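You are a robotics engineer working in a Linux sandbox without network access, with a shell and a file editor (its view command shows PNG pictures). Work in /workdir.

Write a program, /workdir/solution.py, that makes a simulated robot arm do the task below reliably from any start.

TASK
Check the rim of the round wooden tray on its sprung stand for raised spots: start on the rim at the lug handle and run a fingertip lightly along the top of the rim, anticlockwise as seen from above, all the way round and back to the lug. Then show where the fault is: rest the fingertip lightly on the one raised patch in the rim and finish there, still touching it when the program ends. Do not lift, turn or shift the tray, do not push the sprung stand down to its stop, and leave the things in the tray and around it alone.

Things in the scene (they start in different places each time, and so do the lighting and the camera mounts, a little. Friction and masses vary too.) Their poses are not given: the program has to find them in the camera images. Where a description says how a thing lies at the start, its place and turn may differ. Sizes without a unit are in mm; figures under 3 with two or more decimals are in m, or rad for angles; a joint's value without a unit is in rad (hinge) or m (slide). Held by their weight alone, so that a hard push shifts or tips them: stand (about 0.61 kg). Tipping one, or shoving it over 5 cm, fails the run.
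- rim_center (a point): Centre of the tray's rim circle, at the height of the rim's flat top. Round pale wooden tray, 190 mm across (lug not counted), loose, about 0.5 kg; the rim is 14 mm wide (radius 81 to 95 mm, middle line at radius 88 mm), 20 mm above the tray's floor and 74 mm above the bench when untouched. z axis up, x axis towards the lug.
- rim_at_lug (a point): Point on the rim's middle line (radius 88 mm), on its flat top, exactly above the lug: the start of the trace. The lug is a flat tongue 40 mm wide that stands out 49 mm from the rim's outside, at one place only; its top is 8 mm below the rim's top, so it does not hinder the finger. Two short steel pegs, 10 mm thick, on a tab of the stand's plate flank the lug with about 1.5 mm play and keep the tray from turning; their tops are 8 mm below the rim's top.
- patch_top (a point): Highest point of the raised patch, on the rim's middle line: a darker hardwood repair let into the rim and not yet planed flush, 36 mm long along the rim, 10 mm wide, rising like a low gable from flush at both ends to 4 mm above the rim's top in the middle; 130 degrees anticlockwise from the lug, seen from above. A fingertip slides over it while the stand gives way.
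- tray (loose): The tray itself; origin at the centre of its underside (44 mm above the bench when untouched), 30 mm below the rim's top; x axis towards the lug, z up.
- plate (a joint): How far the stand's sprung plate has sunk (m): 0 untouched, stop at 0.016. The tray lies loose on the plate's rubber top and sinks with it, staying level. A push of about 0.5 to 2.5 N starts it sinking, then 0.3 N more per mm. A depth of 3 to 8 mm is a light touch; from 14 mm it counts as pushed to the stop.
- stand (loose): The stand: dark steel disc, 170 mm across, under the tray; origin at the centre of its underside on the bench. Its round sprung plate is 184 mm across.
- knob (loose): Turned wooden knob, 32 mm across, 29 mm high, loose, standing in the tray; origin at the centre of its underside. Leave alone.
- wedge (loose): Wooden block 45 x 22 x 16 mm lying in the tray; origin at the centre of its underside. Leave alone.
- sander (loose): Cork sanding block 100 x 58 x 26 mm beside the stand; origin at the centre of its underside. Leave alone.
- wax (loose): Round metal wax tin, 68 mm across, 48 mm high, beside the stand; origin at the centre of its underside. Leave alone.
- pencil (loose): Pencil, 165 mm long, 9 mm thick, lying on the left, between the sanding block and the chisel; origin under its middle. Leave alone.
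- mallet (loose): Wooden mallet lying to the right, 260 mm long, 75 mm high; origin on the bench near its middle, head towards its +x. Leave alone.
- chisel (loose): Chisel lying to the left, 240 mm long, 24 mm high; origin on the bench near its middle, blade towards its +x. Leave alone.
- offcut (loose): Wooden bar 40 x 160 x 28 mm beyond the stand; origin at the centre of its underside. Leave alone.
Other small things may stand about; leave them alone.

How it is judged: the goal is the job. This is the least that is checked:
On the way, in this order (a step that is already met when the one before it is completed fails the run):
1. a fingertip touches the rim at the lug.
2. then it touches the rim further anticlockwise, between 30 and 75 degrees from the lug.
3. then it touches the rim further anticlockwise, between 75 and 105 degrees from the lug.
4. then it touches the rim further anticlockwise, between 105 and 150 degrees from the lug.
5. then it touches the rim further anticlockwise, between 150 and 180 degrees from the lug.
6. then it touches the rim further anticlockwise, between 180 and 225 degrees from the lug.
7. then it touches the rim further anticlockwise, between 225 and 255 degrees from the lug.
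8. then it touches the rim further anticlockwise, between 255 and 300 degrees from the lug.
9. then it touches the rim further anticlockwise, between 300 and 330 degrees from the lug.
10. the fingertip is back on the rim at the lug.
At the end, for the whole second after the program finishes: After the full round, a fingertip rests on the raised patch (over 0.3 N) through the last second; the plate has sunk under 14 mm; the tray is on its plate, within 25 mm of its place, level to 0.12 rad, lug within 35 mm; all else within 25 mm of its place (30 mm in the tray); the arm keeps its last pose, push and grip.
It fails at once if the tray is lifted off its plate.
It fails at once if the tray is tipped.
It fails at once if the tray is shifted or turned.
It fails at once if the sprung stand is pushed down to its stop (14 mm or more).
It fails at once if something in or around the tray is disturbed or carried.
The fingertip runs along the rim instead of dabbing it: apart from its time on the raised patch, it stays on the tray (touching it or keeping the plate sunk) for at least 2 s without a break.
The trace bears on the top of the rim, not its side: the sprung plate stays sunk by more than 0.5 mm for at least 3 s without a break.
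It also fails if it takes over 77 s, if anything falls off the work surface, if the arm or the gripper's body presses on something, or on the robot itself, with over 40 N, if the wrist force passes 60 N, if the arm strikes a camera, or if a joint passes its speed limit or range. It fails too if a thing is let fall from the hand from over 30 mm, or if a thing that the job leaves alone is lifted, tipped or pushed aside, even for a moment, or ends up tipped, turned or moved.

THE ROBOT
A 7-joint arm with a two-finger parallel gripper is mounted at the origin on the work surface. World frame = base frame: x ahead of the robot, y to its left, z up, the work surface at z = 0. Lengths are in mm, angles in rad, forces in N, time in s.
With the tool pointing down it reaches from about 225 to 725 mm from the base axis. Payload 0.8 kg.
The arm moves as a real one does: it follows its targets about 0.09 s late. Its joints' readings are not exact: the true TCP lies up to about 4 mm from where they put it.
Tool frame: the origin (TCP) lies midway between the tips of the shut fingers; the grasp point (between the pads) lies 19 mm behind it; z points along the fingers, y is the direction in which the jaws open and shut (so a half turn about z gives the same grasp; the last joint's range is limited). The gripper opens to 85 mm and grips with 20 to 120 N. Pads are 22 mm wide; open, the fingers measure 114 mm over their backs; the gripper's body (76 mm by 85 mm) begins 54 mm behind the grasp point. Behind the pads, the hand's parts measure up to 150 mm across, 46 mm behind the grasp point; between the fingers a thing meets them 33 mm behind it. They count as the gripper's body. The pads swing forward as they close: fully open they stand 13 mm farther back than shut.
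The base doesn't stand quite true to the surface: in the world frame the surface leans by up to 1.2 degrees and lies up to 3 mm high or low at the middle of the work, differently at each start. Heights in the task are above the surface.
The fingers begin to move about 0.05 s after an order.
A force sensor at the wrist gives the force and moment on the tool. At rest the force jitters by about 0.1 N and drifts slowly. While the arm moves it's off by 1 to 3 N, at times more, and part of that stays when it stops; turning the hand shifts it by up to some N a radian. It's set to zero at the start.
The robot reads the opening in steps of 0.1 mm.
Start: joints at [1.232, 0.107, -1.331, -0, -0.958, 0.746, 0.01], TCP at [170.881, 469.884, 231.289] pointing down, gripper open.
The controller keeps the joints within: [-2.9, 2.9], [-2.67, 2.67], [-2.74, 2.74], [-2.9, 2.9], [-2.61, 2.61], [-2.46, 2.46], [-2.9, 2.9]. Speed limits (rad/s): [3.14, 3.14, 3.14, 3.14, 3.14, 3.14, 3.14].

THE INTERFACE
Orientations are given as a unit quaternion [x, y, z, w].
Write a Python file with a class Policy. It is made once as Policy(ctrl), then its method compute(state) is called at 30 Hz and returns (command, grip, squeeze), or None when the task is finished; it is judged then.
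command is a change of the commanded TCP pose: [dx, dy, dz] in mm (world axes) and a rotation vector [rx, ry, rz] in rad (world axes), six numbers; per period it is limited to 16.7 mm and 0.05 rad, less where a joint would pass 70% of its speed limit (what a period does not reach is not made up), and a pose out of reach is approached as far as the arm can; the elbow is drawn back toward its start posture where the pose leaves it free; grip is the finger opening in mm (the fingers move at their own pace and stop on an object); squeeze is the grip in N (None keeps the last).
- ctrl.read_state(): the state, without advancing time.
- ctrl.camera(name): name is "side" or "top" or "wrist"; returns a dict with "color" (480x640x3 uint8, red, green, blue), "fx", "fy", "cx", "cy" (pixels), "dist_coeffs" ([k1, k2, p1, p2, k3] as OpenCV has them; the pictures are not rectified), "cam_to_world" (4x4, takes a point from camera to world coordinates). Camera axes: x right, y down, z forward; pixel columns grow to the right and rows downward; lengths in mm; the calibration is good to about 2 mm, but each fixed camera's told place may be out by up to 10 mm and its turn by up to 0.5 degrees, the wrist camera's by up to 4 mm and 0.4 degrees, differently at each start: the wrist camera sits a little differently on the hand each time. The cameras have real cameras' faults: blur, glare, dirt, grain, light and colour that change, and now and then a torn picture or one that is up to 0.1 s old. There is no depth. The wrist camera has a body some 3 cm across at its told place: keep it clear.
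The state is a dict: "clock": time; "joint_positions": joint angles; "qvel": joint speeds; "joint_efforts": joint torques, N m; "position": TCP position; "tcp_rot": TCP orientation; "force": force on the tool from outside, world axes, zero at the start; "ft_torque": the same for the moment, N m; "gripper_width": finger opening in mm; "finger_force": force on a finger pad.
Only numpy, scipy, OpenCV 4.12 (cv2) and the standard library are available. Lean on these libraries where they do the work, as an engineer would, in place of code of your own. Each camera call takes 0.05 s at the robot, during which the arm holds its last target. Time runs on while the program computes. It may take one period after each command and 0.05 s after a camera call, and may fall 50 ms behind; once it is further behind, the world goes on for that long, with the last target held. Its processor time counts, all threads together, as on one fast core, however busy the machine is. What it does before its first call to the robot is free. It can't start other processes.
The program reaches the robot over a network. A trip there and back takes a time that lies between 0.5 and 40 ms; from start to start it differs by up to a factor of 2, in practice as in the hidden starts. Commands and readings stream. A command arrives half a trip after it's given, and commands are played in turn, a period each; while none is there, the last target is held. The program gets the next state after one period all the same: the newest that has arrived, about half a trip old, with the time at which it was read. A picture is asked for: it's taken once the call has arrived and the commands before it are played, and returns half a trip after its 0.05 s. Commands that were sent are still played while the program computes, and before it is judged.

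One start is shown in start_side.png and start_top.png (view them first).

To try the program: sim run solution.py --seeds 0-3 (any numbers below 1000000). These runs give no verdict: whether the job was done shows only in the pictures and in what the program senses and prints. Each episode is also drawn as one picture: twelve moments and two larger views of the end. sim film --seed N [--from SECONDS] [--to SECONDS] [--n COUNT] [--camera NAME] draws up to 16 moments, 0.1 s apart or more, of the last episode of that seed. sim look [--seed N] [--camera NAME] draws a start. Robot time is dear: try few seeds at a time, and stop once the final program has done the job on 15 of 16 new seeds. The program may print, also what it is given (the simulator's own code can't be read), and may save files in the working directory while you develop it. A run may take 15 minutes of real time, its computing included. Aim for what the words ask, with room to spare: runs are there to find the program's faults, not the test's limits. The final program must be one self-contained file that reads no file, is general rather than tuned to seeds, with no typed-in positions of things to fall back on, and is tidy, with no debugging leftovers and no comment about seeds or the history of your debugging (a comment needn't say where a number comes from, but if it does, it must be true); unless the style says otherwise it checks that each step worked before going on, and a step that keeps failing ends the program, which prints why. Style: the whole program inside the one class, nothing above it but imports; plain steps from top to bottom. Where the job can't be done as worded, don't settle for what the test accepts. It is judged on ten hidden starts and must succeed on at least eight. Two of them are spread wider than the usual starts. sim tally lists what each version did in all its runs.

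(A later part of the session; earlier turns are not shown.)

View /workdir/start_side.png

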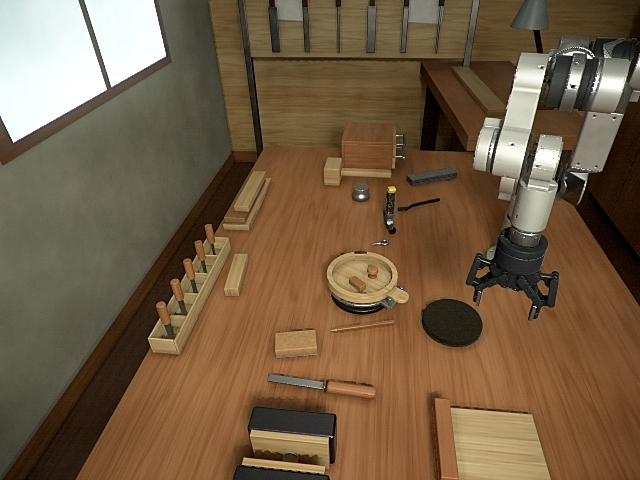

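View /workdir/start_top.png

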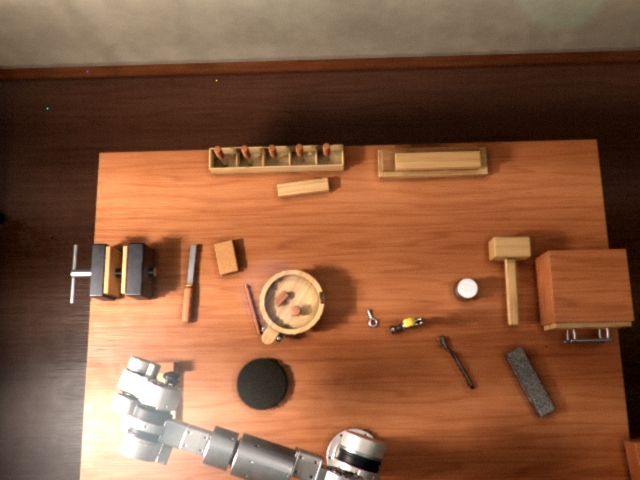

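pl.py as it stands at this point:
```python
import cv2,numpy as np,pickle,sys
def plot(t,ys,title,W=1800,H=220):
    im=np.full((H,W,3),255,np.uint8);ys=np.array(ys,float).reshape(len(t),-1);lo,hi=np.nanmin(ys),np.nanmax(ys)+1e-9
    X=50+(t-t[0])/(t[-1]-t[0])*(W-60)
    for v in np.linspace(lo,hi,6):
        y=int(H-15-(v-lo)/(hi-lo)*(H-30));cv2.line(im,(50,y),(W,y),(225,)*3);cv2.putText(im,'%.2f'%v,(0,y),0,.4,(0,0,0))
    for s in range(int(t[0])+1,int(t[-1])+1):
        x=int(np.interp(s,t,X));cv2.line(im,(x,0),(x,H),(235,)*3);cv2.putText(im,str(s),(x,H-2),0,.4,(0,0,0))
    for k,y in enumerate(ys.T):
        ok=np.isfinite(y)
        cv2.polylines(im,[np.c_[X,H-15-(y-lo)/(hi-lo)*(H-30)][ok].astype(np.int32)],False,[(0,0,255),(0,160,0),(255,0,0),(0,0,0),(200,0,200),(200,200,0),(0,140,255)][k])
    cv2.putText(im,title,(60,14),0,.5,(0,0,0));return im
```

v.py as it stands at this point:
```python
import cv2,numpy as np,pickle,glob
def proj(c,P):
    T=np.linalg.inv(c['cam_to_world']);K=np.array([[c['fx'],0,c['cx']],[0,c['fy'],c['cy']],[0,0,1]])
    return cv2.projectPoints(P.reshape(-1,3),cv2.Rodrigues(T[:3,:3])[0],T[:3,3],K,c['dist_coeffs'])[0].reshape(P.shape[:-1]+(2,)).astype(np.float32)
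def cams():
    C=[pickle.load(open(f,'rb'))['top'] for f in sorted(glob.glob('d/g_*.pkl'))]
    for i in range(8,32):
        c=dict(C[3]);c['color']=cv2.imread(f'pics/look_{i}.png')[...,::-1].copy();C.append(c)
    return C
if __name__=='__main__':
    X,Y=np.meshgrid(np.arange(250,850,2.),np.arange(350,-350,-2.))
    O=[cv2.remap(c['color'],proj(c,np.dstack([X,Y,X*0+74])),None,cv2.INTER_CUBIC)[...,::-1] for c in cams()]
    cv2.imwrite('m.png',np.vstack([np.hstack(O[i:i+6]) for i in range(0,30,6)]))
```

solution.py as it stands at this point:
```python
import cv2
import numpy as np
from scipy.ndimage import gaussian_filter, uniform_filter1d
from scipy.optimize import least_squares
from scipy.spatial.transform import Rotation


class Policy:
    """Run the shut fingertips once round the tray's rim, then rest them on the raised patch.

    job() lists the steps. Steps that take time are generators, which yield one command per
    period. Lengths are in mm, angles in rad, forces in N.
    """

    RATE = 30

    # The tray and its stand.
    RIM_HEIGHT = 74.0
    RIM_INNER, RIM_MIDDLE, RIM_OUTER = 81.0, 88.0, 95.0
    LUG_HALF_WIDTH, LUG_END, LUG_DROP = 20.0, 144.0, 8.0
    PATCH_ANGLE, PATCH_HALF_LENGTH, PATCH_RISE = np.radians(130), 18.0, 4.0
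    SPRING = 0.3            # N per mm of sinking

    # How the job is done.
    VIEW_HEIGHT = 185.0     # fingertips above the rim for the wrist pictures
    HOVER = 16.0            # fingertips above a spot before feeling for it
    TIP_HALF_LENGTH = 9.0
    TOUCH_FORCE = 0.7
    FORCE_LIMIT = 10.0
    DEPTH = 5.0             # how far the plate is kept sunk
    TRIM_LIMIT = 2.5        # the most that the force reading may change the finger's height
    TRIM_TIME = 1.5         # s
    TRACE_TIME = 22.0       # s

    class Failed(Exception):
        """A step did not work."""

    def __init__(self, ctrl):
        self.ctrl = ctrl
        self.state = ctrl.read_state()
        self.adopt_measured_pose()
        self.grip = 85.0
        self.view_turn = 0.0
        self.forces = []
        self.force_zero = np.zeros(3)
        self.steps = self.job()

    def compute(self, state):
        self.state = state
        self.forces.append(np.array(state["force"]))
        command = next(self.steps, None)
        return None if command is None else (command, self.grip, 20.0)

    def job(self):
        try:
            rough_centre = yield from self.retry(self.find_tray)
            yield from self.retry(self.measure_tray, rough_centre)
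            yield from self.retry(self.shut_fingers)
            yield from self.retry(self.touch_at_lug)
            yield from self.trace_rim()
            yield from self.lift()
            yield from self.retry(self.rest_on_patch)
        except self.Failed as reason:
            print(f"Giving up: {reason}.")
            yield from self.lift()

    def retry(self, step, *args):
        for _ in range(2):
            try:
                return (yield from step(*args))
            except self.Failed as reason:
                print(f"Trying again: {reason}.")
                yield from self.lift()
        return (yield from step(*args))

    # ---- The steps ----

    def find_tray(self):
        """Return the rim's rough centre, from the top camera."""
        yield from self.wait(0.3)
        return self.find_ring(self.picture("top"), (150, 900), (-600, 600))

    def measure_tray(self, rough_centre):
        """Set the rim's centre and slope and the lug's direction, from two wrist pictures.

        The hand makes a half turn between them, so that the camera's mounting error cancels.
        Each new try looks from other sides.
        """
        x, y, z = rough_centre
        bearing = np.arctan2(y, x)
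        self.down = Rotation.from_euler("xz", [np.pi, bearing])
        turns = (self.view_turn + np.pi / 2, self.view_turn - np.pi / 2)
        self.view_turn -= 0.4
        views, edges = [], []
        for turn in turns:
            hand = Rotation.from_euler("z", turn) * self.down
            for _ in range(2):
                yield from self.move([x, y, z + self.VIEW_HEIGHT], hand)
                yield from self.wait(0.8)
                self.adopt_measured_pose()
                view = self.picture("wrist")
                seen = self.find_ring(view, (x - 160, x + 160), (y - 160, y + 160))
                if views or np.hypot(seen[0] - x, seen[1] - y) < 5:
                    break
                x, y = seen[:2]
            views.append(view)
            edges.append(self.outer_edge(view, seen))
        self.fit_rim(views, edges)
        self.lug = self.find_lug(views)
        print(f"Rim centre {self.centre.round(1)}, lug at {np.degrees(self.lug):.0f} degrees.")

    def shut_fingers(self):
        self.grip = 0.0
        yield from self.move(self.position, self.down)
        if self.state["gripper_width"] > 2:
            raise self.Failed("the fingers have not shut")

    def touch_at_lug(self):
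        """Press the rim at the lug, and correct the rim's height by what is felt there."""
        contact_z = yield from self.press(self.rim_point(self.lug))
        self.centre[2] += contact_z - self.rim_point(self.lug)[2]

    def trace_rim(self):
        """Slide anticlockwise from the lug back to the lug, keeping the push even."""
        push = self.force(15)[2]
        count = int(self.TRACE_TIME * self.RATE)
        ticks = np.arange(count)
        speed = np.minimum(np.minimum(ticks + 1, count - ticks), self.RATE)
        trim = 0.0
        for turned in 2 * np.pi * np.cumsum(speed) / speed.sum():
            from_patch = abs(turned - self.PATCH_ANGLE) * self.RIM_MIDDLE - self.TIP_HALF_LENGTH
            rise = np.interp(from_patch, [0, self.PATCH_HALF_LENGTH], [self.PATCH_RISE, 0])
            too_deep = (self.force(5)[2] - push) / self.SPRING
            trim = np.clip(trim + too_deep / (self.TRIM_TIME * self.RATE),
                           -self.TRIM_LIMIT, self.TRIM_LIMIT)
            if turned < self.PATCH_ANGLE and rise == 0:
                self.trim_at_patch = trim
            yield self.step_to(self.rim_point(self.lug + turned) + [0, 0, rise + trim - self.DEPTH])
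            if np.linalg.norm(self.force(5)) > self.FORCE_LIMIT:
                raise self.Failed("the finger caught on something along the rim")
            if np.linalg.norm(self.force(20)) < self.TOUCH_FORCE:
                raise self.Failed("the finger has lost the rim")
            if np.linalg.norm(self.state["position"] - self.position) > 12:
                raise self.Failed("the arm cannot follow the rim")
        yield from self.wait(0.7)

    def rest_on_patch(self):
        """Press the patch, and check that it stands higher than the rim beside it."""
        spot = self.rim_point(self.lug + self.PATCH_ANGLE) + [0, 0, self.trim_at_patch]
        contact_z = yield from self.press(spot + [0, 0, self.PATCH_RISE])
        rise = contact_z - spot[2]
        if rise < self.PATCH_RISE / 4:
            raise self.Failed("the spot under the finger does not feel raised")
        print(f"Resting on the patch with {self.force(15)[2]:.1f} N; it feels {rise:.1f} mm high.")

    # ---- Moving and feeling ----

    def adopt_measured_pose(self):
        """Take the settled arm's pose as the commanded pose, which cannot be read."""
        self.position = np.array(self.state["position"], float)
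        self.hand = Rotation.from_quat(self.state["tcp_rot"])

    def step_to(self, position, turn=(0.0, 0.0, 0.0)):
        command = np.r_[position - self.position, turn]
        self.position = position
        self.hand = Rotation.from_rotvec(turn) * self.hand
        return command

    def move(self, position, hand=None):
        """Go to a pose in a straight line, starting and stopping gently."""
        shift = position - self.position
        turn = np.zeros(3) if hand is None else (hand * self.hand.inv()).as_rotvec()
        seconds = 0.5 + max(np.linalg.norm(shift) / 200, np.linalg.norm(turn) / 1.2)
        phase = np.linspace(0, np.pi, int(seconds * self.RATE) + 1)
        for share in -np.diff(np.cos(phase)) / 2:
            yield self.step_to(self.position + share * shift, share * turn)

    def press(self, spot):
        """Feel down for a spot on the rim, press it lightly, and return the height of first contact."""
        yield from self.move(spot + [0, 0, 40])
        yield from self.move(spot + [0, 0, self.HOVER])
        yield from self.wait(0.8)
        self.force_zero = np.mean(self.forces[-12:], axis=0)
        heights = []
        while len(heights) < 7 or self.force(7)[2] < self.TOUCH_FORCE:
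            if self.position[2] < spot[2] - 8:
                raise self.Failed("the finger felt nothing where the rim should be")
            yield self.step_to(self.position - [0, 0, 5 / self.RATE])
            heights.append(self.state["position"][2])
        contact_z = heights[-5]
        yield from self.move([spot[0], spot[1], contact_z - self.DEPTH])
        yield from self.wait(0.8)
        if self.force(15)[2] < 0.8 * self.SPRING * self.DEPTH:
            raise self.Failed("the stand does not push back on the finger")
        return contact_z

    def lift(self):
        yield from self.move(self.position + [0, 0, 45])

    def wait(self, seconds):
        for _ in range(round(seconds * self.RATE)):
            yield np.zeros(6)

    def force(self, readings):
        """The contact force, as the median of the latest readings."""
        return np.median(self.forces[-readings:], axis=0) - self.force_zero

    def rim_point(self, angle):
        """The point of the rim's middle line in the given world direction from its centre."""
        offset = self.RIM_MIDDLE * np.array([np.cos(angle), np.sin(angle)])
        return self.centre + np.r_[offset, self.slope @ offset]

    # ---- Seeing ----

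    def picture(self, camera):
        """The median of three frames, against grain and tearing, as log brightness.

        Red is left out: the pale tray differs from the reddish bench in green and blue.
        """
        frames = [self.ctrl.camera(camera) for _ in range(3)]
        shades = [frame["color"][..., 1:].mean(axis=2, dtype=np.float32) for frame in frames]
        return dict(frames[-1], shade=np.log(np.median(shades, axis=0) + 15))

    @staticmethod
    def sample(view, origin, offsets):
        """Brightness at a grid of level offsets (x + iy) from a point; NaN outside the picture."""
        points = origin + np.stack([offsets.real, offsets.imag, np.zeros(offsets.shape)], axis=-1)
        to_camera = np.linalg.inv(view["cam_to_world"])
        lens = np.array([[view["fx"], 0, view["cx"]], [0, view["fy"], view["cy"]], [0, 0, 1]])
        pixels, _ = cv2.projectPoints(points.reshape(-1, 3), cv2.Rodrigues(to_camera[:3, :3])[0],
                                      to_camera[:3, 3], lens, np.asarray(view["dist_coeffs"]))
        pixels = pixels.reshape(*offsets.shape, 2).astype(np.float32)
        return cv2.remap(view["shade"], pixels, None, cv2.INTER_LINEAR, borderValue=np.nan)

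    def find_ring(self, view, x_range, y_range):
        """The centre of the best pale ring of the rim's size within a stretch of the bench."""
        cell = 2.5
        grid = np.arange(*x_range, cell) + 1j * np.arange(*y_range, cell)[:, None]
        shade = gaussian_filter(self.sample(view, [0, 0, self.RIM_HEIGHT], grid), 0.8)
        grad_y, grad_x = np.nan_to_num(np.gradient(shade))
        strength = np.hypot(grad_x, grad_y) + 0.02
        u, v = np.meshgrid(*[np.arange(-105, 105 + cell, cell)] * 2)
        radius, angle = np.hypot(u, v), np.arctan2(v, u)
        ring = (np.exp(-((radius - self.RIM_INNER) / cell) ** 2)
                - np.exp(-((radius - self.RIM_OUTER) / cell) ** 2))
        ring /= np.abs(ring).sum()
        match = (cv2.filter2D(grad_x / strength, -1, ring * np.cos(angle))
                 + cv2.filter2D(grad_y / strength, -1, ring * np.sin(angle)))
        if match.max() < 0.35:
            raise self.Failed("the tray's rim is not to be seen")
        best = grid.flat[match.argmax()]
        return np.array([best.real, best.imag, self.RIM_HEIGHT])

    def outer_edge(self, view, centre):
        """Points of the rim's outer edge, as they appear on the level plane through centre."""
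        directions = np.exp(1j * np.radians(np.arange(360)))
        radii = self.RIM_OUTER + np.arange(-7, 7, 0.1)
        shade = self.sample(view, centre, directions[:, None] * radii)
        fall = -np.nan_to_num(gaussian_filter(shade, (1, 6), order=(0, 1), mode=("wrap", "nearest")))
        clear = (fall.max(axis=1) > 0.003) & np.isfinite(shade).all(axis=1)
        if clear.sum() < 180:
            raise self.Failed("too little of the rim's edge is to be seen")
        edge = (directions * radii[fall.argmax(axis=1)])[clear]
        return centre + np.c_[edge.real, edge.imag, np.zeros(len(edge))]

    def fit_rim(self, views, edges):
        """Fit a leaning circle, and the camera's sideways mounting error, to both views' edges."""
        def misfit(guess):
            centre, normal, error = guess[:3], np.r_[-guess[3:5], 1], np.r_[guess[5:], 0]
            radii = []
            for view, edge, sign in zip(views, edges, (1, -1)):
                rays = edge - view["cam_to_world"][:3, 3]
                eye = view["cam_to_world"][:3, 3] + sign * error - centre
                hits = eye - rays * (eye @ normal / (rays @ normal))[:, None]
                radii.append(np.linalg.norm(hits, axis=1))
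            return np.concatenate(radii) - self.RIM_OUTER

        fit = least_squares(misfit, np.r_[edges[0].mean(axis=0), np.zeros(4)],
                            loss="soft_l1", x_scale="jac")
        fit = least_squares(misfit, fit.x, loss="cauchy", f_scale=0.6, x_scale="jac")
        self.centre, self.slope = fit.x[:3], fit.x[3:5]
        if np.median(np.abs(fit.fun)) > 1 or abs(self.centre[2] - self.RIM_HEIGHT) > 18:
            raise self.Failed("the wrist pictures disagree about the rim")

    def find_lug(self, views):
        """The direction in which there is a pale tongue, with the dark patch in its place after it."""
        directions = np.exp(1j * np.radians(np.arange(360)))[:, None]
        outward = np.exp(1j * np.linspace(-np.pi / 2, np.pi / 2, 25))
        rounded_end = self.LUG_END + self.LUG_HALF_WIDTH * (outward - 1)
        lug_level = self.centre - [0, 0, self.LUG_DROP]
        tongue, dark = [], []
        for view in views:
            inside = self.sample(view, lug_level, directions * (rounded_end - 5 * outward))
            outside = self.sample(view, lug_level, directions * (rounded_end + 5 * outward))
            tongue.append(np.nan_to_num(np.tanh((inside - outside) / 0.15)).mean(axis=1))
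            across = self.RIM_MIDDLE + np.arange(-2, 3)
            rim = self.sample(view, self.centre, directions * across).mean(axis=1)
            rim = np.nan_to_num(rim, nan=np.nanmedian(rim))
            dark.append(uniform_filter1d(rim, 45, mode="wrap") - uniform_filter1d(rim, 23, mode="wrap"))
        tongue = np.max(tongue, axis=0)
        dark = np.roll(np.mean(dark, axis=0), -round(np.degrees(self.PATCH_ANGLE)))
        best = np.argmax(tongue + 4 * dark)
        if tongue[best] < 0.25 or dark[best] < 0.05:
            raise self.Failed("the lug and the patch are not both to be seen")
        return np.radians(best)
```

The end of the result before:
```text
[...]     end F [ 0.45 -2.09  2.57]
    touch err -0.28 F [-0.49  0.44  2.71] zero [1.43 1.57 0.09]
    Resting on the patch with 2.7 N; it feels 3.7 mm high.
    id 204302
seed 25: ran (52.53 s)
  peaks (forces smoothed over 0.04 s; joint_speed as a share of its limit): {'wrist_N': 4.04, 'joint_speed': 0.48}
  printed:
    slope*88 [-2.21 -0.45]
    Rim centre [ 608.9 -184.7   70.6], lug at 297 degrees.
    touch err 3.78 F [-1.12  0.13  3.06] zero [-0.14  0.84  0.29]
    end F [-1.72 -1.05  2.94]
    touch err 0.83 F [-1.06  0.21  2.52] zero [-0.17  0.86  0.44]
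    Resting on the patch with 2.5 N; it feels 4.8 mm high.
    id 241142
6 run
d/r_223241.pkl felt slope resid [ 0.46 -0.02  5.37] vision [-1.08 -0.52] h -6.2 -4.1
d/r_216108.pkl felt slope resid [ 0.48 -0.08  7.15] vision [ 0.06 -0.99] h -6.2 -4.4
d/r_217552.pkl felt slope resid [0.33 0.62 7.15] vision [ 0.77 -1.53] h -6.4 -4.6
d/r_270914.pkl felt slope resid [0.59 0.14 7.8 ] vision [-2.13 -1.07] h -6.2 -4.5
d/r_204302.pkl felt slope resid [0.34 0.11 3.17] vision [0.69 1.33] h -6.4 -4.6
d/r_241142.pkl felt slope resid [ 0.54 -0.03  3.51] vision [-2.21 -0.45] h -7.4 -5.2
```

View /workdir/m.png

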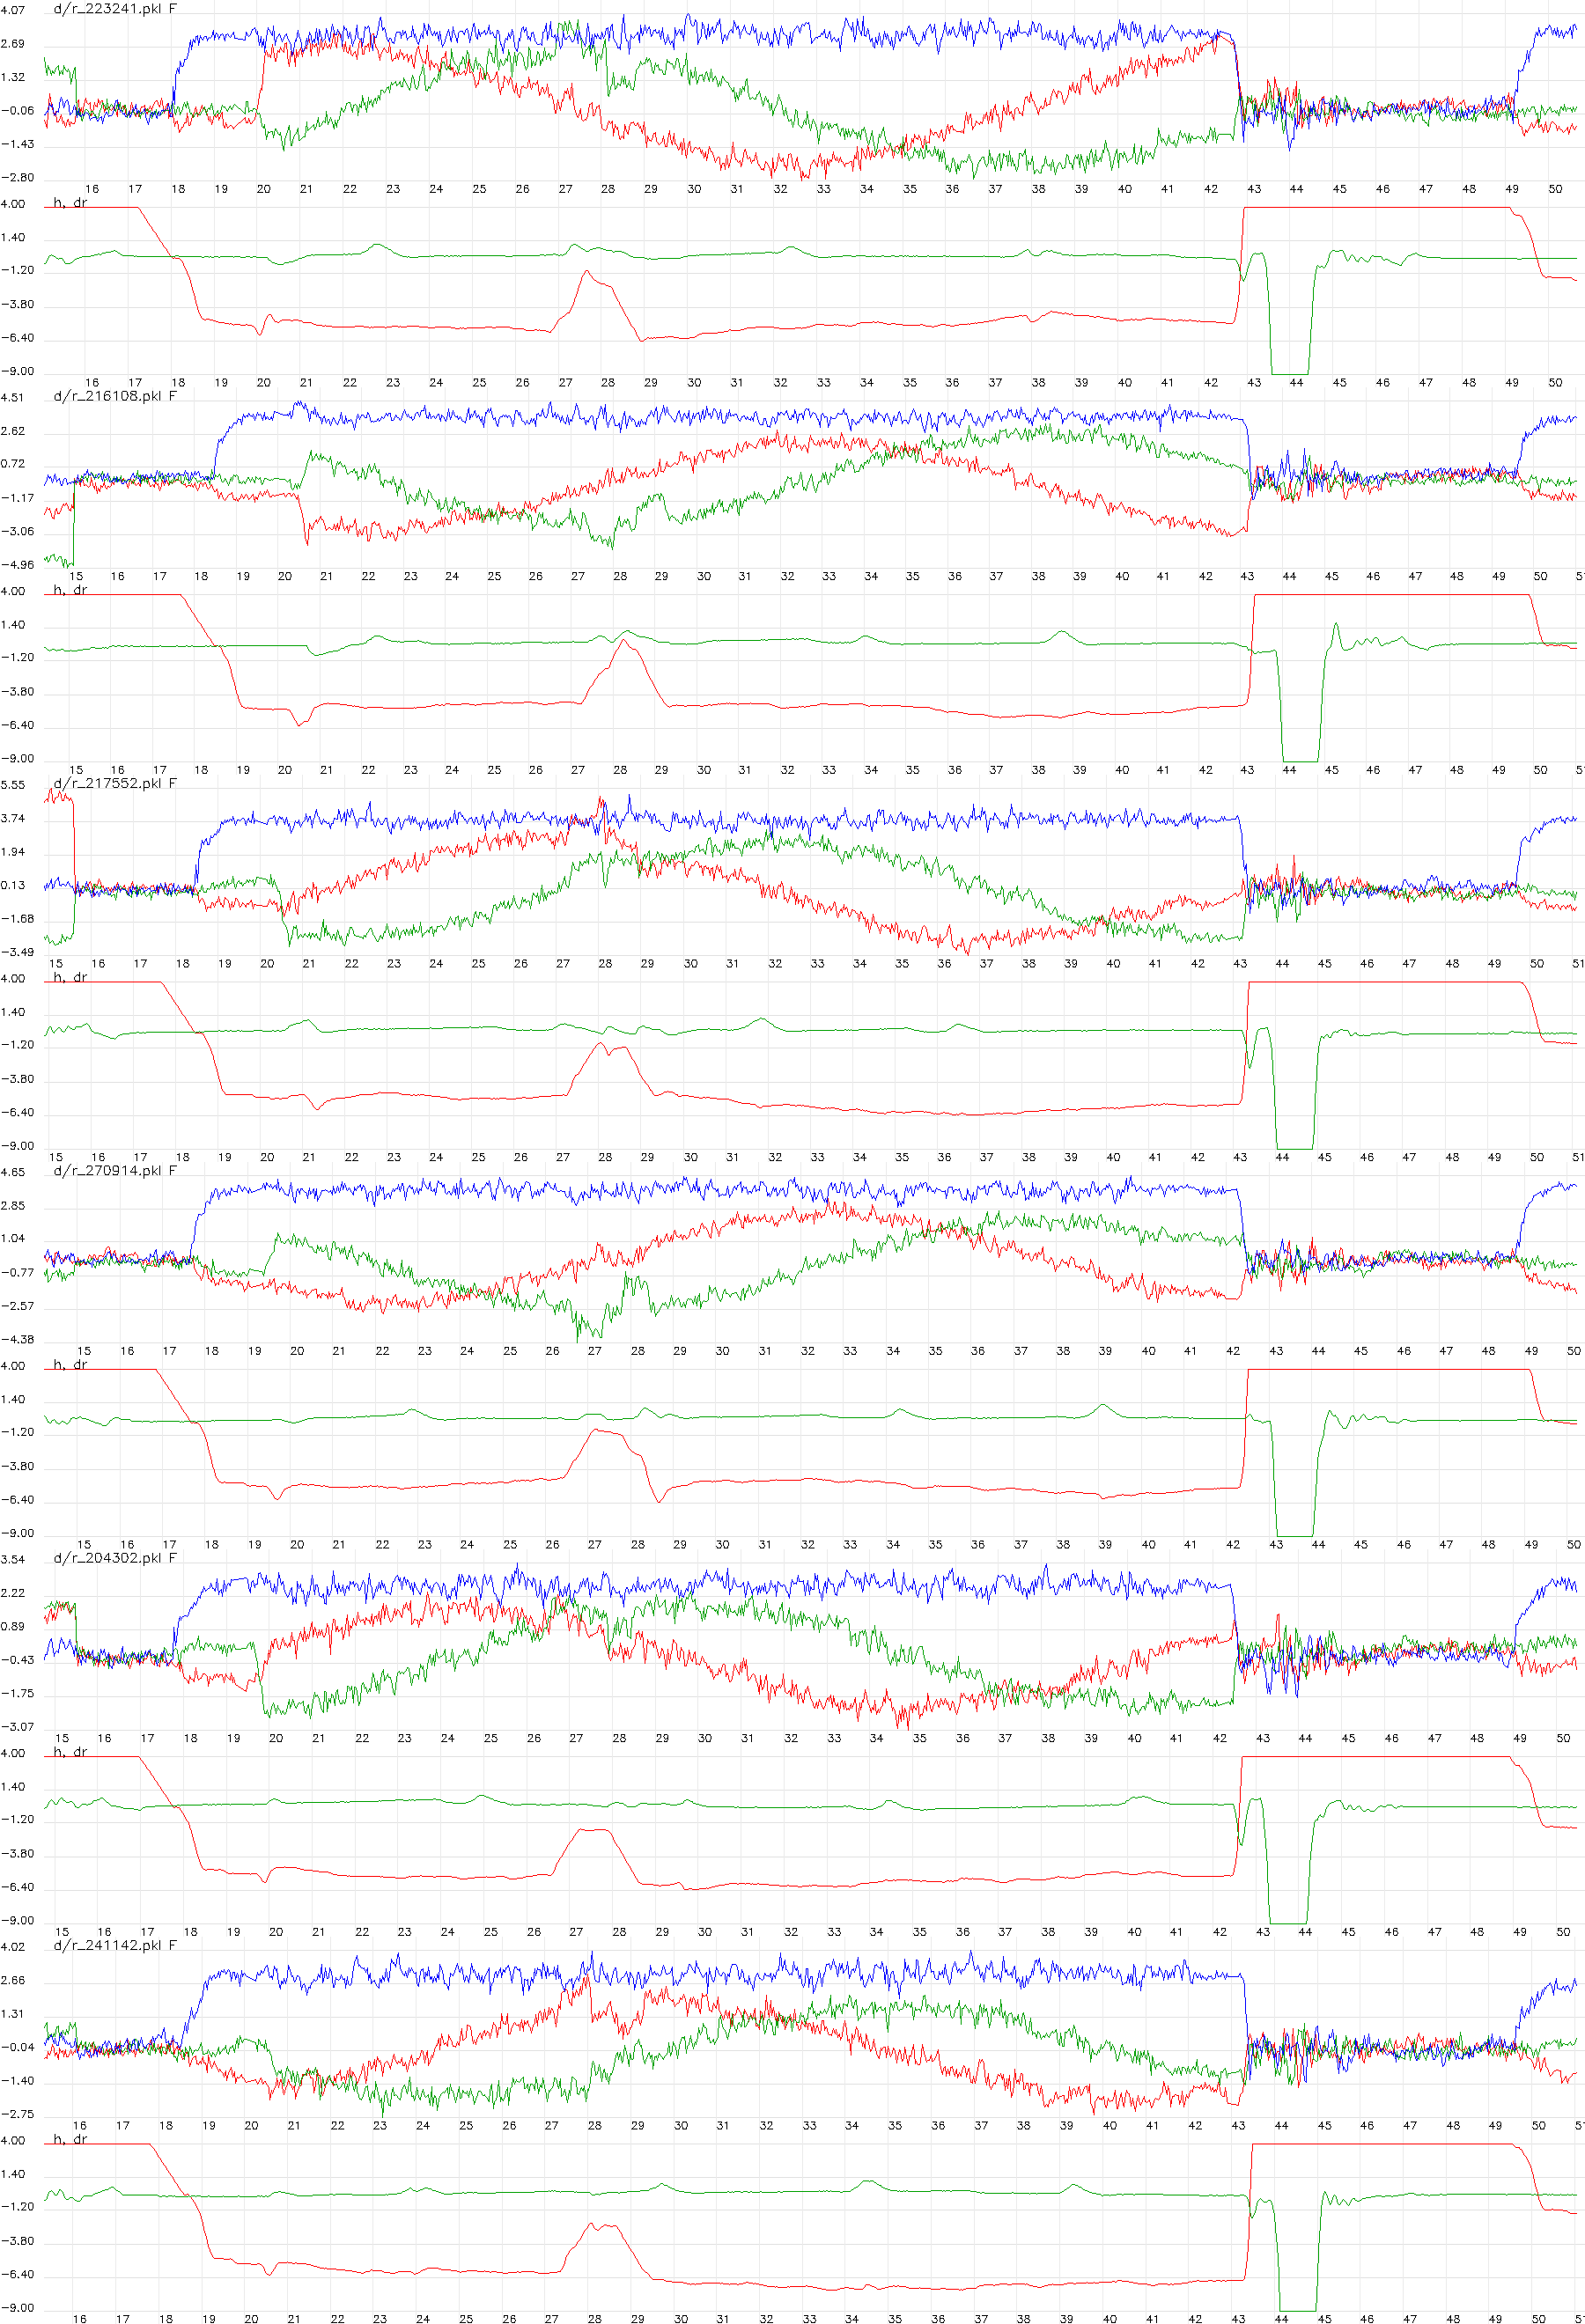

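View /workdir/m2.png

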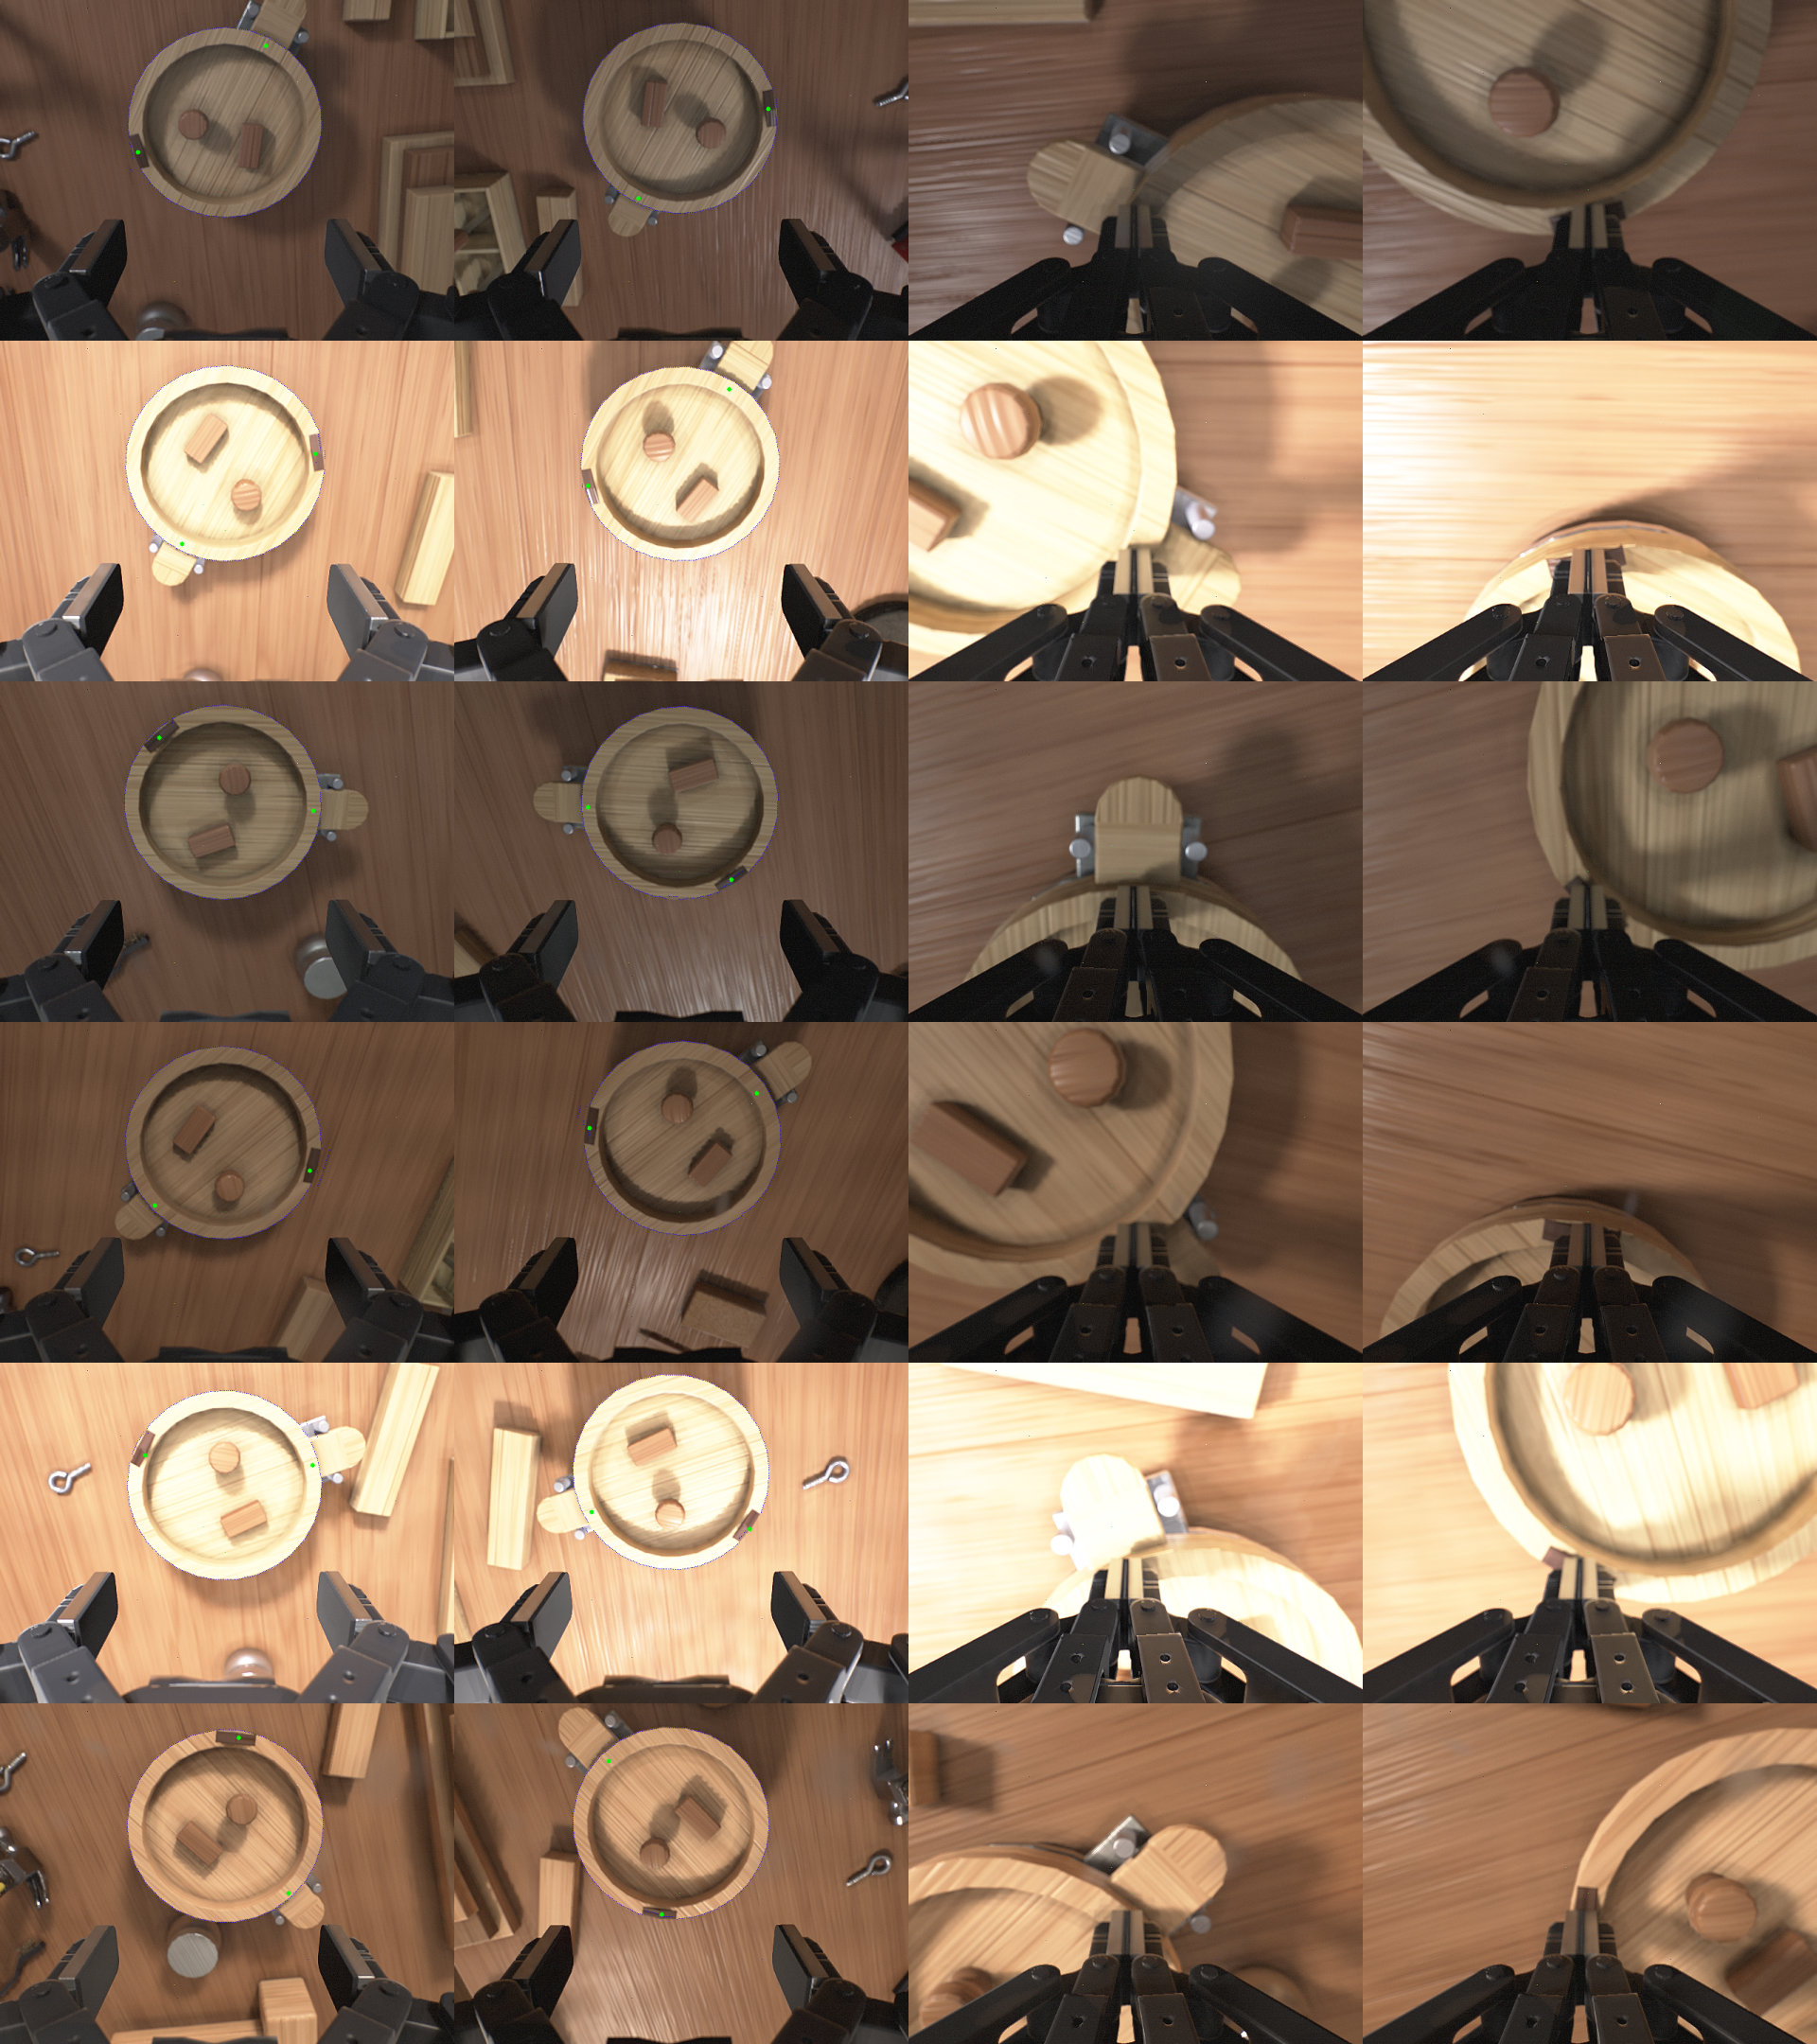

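```bash
cd /workdir; cat > an3.py <<'E'
from pl import *
import glob,os
from v import proj
from scipy.optimize import least_squares
from scipy.ndimage import map_coordinates,gaussian_filter
src=open('solution.py').read()
src=src.replace("        if match.max() <","        M.append(match.max())\n        if match.max() <").replace("        if clear.sum() <","        M.append(clear.sum())\n        if clear.sum() <").replace("        if tongue[best] <","        M.extend([tongue[best],dark[best],best-dark.argmax()])\n        if tongue[best] <").replace("        if np.median(np.abs(fit","        M.append(np.median(abs(fit.fun)))\n        if np.median(np.abs(fit")
M=[];exec(src);np.set_printoptions(suppress=True,linewidth=200,precision=2)
for f in sorted(glob.glob('d/r_*.pkl'),key=os.path.getmtime)[-int(sys.argv[1]):]:
    D=pickle.load(open(f,'rb'));P=Policy.__new__(Policy);M.clear();x,y,_=D['c0'];V=D['ve'][0]
    E=[P.outer_edge(v,P.find_ring(v,(x-160,x+160),(y-160,y+160))) for v in V];P.fit_rim(V,E);P.find_lug(V)
    c=D['extra'][0]['side'][0];G=[]
    for e in D['extra']:
        g=np.log(np.mean([k['color'][...,1] for k in e['side']],0)+15);G.append(gaussian_filter(g,.7)-gaussian_filter(g,2.5))
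    r,a=np.meshgrid(np.arange(10,100,3.),np.radians(np.arange(0,360,3)));r=r.ravel();a=a.ravel()
    def S(g,d):
        u=proj(c,D['centre']+np.c_[r*np.cos(a+d[2]/88)+d[0],r*np.sin(a+d[2]/88),0*r-d[1]]).astype(float);return map_coordinates(g,u.T[::-1],order=1)
    out=[least_squares(lambda d:S(g,d-10)-S(G[0],[0,0,0]),[10,13,10],loss='cauchy',f_scale=.02,diff_step=.01).x-10 for g in G[1:]]
    L=D['log'];F=np.array([l['force'][2]-l['f0'][2] for l in L]);z=np.array([l['cmd'][2] for l in L]);dn=np.r_[0,abs(np.diff(z)+1/6)<1e-6].astype(bool)
    I=[i for i in range(len(L)-12) if dn[i] and dn[i+12]]
    print(f[4:10],np.array(M),'dx,sink,turn',*[o.round(1) for o in out],'air',round(max(np.median(F[i-6:i+1]) for i in I),2),round(max(np.median(F[i-6:i+1])-F[i-44:i-14].mean() for i in I),2))
E
python3 an3.py 8
```

```text
196011 [  0.58 340.     0.65 336.     0.18   1.     0.15   2.  ] dx,sink,turn [-0.1  5.2 -0.3] [-0.   5.4 -0.1] [-0.2  4.9 -0.4] air 0.66 0.58
197366 [  0.56 335.     0.54 347.     0.2    1.     0.23   0.  ] dx,sink,turn [ 0.1  5.  -0.1] [0.3 5.1 0.7] [0.3 4.6 0.8] air 0.56 0.37
223241 [  0.63 354.     0.66 357.     0.17   0.96   0.28   0.  ] dx,sink,turn [-0.2  5.1  0.6] [-0.3  5.   0.6] [-0.2  5.   0.6] air 0.39 0.33
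216108 [  0.75 353.     0.77 354.     0.16   0.98   0.22   0.  ] dx,sink,turn [-0.   5.  -0.2] [0.  4.6 0. ] [0.  4.6 0.2] air 0.61 0.41
217552 [  0.75 360.     0.74 355.     0.18   0.96   0.23   0.  ] dx,sink,turn [-0.   4.5  0.3] [-1.7  4.5  5. ] [-2.   4.4  2.4] air 0.66 0.51
270914 [  0.71 360.     0.68 356.     0.16   0.97   0.26   0.  ] dx,sink,turn [ 0.   5.1 -0.3] [0.3 5.6 0.9] [0.3 5.  0.5] air 0.41 0.36
204302 [  0.6  354.     0.61 345.     0.17   0.94   0.25   0.  ] dx,sink,turn [ 0.1  5.1 -0.2] [ 0.1  5.2 -0.2] [ 0.1  4.8 -0.1] air 0.24 0.21
241142 [  0.73 360.     0.71 346.     0.16   0.99   0.28   1.  ] dx,sink,turn [0.1 5.5 0.4] [0.  6.7 0.2] [ 0.1  4.4 -0.1] air 0.53 0.55
```

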